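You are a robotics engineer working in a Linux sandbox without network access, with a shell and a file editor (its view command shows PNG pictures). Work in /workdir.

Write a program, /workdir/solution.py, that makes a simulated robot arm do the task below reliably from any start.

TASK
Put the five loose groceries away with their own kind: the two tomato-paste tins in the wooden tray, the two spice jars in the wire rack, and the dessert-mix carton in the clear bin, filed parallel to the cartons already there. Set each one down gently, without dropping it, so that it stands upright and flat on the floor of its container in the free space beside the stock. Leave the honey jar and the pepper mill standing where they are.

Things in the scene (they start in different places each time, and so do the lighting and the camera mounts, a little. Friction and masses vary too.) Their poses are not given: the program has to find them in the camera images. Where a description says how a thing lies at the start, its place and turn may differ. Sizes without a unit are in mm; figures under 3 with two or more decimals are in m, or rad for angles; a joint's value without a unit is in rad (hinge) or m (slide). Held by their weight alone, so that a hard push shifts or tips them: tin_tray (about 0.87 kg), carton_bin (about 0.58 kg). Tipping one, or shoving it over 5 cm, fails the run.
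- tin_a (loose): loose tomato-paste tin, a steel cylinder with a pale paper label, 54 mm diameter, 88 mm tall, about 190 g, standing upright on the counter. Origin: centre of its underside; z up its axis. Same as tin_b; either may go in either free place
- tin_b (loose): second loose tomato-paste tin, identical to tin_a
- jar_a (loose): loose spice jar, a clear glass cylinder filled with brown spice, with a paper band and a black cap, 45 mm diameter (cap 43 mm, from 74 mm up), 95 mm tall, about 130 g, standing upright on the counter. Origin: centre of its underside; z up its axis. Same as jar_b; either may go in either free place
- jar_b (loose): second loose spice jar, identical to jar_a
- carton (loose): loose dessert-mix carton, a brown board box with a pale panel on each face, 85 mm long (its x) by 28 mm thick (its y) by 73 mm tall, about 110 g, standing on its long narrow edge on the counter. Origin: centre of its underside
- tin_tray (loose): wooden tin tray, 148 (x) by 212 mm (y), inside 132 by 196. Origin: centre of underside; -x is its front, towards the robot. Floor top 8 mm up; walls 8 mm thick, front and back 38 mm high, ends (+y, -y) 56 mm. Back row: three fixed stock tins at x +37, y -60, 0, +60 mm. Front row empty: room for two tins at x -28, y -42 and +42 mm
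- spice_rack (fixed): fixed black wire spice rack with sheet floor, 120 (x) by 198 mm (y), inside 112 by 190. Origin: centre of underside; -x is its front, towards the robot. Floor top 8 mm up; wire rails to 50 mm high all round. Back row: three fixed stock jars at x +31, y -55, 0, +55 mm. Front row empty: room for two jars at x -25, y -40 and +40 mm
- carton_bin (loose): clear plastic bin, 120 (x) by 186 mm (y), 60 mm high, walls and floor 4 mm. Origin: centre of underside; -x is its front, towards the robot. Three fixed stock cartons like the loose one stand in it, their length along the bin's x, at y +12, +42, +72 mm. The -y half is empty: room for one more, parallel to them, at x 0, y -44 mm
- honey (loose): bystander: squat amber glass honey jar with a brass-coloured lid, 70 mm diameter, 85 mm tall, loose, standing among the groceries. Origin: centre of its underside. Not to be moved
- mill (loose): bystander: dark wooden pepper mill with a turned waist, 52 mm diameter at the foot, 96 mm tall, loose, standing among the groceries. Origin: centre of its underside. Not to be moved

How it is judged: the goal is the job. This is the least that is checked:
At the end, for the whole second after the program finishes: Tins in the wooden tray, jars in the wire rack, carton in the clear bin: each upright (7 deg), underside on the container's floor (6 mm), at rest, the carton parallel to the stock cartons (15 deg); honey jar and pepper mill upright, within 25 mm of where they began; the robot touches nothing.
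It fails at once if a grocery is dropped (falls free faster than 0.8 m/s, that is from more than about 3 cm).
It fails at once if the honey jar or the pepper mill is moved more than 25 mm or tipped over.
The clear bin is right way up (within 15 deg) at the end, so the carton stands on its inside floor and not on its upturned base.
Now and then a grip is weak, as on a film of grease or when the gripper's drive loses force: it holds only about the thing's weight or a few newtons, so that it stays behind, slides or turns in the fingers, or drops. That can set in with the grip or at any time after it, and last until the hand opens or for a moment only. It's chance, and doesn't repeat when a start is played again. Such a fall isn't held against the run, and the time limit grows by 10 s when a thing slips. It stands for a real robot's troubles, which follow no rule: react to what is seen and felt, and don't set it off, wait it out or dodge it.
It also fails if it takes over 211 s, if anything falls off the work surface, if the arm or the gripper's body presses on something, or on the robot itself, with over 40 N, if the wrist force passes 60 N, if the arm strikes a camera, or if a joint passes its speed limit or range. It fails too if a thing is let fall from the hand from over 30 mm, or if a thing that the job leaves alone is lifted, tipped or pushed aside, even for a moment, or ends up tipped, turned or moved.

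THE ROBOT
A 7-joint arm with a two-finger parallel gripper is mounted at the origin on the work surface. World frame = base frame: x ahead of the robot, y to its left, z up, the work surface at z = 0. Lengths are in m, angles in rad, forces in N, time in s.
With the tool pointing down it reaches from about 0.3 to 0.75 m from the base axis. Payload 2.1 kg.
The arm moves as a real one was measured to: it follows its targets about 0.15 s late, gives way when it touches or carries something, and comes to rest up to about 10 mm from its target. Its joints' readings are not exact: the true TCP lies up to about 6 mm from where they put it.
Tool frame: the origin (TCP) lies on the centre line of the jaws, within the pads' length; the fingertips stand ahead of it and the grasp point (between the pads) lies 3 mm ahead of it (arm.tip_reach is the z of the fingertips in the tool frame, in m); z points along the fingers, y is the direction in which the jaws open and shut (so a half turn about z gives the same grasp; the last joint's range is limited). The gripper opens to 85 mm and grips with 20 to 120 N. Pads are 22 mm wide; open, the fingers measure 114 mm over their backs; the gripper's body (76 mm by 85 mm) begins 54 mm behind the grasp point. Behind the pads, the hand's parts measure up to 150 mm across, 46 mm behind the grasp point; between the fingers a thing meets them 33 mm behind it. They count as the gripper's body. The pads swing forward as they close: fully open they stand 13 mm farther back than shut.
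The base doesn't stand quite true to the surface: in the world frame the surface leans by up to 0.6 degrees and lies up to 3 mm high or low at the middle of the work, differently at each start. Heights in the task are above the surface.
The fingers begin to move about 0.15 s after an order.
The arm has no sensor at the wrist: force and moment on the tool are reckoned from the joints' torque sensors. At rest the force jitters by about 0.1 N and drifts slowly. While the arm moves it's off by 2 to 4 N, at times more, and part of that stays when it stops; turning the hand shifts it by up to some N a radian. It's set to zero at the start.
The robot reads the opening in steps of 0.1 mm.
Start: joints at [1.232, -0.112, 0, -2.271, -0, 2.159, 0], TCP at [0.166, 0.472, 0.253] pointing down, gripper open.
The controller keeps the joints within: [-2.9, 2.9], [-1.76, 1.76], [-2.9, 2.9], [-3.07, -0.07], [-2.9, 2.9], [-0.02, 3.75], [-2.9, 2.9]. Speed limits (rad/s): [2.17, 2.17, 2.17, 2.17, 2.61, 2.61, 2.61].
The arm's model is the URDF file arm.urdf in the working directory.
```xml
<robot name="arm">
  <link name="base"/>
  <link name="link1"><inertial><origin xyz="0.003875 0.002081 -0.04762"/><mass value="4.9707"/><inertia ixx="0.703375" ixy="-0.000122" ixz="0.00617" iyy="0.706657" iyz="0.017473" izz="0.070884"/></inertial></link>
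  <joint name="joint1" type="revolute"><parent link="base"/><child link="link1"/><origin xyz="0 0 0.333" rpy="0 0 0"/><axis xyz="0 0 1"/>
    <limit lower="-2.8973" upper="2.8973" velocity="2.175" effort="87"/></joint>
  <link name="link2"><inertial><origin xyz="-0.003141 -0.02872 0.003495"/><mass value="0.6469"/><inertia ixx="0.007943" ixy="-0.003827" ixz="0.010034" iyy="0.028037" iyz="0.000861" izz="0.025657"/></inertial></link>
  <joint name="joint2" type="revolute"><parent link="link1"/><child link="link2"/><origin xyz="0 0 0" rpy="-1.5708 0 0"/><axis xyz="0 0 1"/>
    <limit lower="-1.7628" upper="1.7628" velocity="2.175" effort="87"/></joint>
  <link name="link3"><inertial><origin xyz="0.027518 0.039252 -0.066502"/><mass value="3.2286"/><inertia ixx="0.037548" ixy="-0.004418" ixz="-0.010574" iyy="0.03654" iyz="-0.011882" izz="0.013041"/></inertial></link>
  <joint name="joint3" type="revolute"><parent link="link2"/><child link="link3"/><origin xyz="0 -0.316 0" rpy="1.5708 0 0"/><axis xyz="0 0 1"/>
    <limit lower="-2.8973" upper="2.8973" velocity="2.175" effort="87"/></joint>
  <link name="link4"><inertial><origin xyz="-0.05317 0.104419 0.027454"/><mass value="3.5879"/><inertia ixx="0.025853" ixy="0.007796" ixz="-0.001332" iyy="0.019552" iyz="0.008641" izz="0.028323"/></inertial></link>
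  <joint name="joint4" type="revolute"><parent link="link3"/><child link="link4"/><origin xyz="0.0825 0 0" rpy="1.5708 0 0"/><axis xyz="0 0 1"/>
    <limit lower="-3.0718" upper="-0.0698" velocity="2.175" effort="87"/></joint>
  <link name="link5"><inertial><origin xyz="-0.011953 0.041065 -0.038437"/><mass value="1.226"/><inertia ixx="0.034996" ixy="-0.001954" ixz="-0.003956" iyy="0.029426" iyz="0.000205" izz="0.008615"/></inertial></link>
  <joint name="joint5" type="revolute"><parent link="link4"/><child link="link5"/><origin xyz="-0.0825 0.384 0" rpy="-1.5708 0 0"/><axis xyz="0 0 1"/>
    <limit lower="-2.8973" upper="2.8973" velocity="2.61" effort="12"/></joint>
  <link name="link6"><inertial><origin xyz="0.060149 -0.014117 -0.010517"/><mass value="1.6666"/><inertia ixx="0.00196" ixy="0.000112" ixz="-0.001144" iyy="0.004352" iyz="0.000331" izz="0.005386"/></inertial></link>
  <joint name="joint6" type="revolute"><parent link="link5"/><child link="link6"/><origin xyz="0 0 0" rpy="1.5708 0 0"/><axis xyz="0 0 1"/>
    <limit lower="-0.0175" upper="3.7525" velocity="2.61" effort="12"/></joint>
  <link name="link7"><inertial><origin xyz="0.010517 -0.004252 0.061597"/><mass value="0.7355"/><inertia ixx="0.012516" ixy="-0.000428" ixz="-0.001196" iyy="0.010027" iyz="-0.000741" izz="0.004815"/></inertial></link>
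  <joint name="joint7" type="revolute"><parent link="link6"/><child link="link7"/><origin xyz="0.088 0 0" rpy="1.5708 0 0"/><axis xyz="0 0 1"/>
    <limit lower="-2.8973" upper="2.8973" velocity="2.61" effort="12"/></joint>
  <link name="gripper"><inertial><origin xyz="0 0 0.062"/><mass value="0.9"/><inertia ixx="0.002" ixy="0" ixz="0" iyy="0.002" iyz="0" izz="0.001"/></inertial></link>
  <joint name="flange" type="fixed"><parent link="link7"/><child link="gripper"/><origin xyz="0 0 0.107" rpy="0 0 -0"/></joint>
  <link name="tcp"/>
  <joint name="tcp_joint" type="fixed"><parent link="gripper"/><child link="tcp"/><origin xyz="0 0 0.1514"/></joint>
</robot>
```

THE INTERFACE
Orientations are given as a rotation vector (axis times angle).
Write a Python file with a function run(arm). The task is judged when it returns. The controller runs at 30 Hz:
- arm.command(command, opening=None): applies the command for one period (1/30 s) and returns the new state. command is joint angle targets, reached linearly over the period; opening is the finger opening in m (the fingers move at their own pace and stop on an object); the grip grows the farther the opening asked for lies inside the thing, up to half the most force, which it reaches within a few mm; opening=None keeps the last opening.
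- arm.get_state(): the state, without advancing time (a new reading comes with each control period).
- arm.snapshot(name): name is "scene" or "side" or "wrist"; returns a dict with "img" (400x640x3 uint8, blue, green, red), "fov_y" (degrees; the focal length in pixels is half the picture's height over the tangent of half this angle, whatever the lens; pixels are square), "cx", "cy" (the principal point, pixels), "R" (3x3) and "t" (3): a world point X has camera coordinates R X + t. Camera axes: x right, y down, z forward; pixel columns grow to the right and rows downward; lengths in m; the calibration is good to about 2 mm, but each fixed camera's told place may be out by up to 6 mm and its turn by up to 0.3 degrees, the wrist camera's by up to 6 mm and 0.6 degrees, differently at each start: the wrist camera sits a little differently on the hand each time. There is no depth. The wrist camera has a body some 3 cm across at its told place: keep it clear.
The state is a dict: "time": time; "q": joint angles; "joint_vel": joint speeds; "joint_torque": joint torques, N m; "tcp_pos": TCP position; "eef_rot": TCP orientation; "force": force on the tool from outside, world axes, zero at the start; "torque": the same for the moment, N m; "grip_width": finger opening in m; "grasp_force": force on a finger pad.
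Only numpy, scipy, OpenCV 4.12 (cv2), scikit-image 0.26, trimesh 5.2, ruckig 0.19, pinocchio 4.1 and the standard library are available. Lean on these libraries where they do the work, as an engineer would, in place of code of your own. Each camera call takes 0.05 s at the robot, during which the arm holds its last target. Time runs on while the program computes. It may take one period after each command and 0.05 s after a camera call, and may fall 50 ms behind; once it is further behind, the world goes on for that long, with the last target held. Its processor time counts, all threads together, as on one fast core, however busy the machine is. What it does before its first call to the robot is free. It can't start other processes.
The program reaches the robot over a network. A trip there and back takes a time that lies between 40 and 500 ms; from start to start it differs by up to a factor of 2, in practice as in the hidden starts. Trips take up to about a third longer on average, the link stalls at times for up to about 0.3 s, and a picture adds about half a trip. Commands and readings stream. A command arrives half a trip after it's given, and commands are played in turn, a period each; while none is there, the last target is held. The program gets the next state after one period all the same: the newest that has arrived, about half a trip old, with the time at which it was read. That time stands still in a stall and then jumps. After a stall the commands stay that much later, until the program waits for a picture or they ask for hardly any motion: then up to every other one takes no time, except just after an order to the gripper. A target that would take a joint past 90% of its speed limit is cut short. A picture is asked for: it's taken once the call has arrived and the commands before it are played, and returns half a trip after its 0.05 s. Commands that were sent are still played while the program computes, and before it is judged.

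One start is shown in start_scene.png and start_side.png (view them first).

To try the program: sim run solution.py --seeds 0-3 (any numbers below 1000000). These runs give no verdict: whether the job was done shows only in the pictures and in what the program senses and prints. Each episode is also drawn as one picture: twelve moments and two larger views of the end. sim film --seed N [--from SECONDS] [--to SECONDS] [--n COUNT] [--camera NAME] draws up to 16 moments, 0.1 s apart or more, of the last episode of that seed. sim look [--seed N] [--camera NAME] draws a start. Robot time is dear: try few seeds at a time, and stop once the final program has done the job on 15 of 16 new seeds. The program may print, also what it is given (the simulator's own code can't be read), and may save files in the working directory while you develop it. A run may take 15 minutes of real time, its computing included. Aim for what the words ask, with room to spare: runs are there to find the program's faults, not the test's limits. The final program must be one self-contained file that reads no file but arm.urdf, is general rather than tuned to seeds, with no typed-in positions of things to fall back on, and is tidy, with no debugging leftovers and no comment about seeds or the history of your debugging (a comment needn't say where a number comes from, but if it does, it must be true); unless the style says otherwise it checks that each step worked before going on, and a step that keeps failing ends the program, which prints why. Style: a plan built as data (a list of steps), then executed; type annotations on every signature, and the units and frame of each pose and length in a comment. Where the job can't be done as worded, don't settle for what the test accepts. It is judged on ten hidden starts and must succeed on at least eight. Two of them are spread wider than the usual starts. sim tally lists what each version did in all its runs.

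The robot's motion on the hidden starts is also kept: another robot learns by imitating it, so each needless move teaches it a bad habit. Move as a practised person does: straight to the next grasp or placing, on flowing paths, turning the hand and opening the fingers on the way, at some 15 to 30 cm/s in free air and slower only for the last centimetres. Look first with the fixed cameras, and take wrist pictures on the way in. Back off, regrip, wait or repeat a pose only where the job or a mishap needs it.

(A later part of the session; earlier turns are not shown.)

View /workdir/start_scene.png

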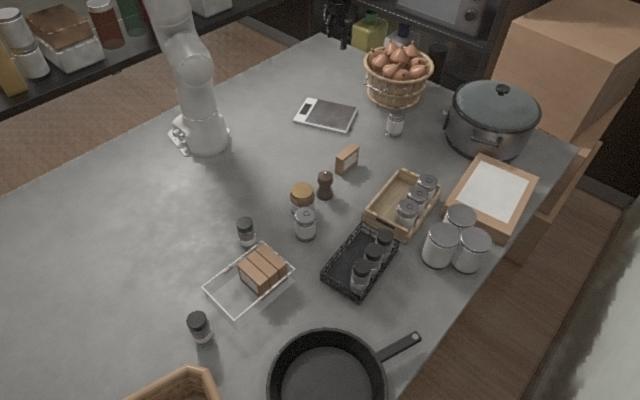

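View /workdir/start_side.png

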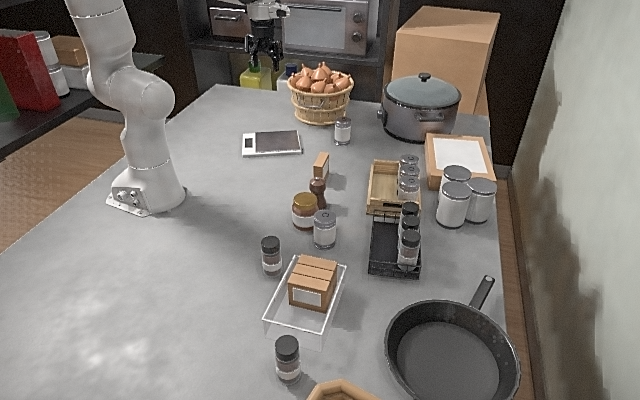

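```bash
cd /workdir; cat > dev/z.py <<'E'
import pickle,cv2,numpy as np
D=[pickle.load(open(f'data/s{i}.pkl','rb')) for i in range(24)]
print(D[0]['scene'].keys())
from scipy.spatial.transform import Rotation as Ro
for d in D[:6]:
    s=d['wrist'];st=d['state'];Rt=Ro.from_rotvec(st['eef_rot']).as_matrix()
    R=np.array(s['R']);C=-R.T@s['t']
    print(np.round(Rt.T@(C-st['tcp_pos']),4),np.round(R@Rt,3).tolist())
cv2.imwrite('pics/z.png',np.vstack([np.hstack([cv2.resize(D[i]['scene']['img'][90:370,130:450],None,fx=3,fy=3,interpolation=cv2.INTER_CUBIC),cv2.resize(D[i]['side']['img'][110:390,150:470],None,fx=3,fy=3,interpolation=cv2.INTER_CUBIC)]) for i in (3,4)]))
def rect(s,z):
    y,x=np.meshgrid(np.arange(.6,-.65,-.002),np.arange(.9,.05,-.002))
    P=np.stack([x,y,0*x+z],-1)@np.array(s['R']).T+s['t'];f=200/np.tan(np.radians(s['fov_y']/2))
    im=cv2.remap(s['img'],(P[...,0]/P[...,2]*f+s['cx']).astype('f'),(P[...,1]/P[...,2]*f+s['cy']).astype('f'),1)
    im[::50]//=2;im[:,::50]//=2
    return im
cv2.imwrite('pics/r.png',np.vstack([np.hstack([rect(D[r*3+k]['scene'],.088)//2+rect(D[r*3+k]['side'],.088)//2 for k in range(3)]) for r in range(3)]))
E
python3 dev/z.py
```

View /workdir/pics/m_scene1.png

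View /workdir/pics/z.png

View /workdir/pics/r.png

```text
dict_keys(['img', 'fov_y', 'cx', 'cy', 'R', 't'])
[-0.0806 -0.0225 -0.1207] [[-0.0, -1.0, -0.0], [0.95, -0.0, -0.314], [0.314, -0.0, 0.95]]
[-0.0806 -0.0225 -0.1207] [[-0.0, -1.0, -0.0], [0.95, -0.0, -0.314], [0.314, -0.0, 0.95]]
[-0.0806 -0.0225 -0.1207] [[-0.0, -1.0, -0.0], [0.95, 0.0, -0.314], [0.314, -0.0, 0.95]]
[-0.0806 -0.0225 -0.1207] [[-0.0, -1.0, -0.0], [0.95, -0.0, -0.314], [0.314, -0.0, 0.95]]
[-0.0806 -0.0225 -0.1207] [[-0.0, -1.0, -0.0], [0.95, -0.0, -0.314], [0.314, -0.0, 0.95]]
[-0.0806 -0.0225 -0.1207] [[-0.0, -1.0, -0.0], [0.95, -0.0, -0.314], [0.314, -0.0, 0.95]]
```

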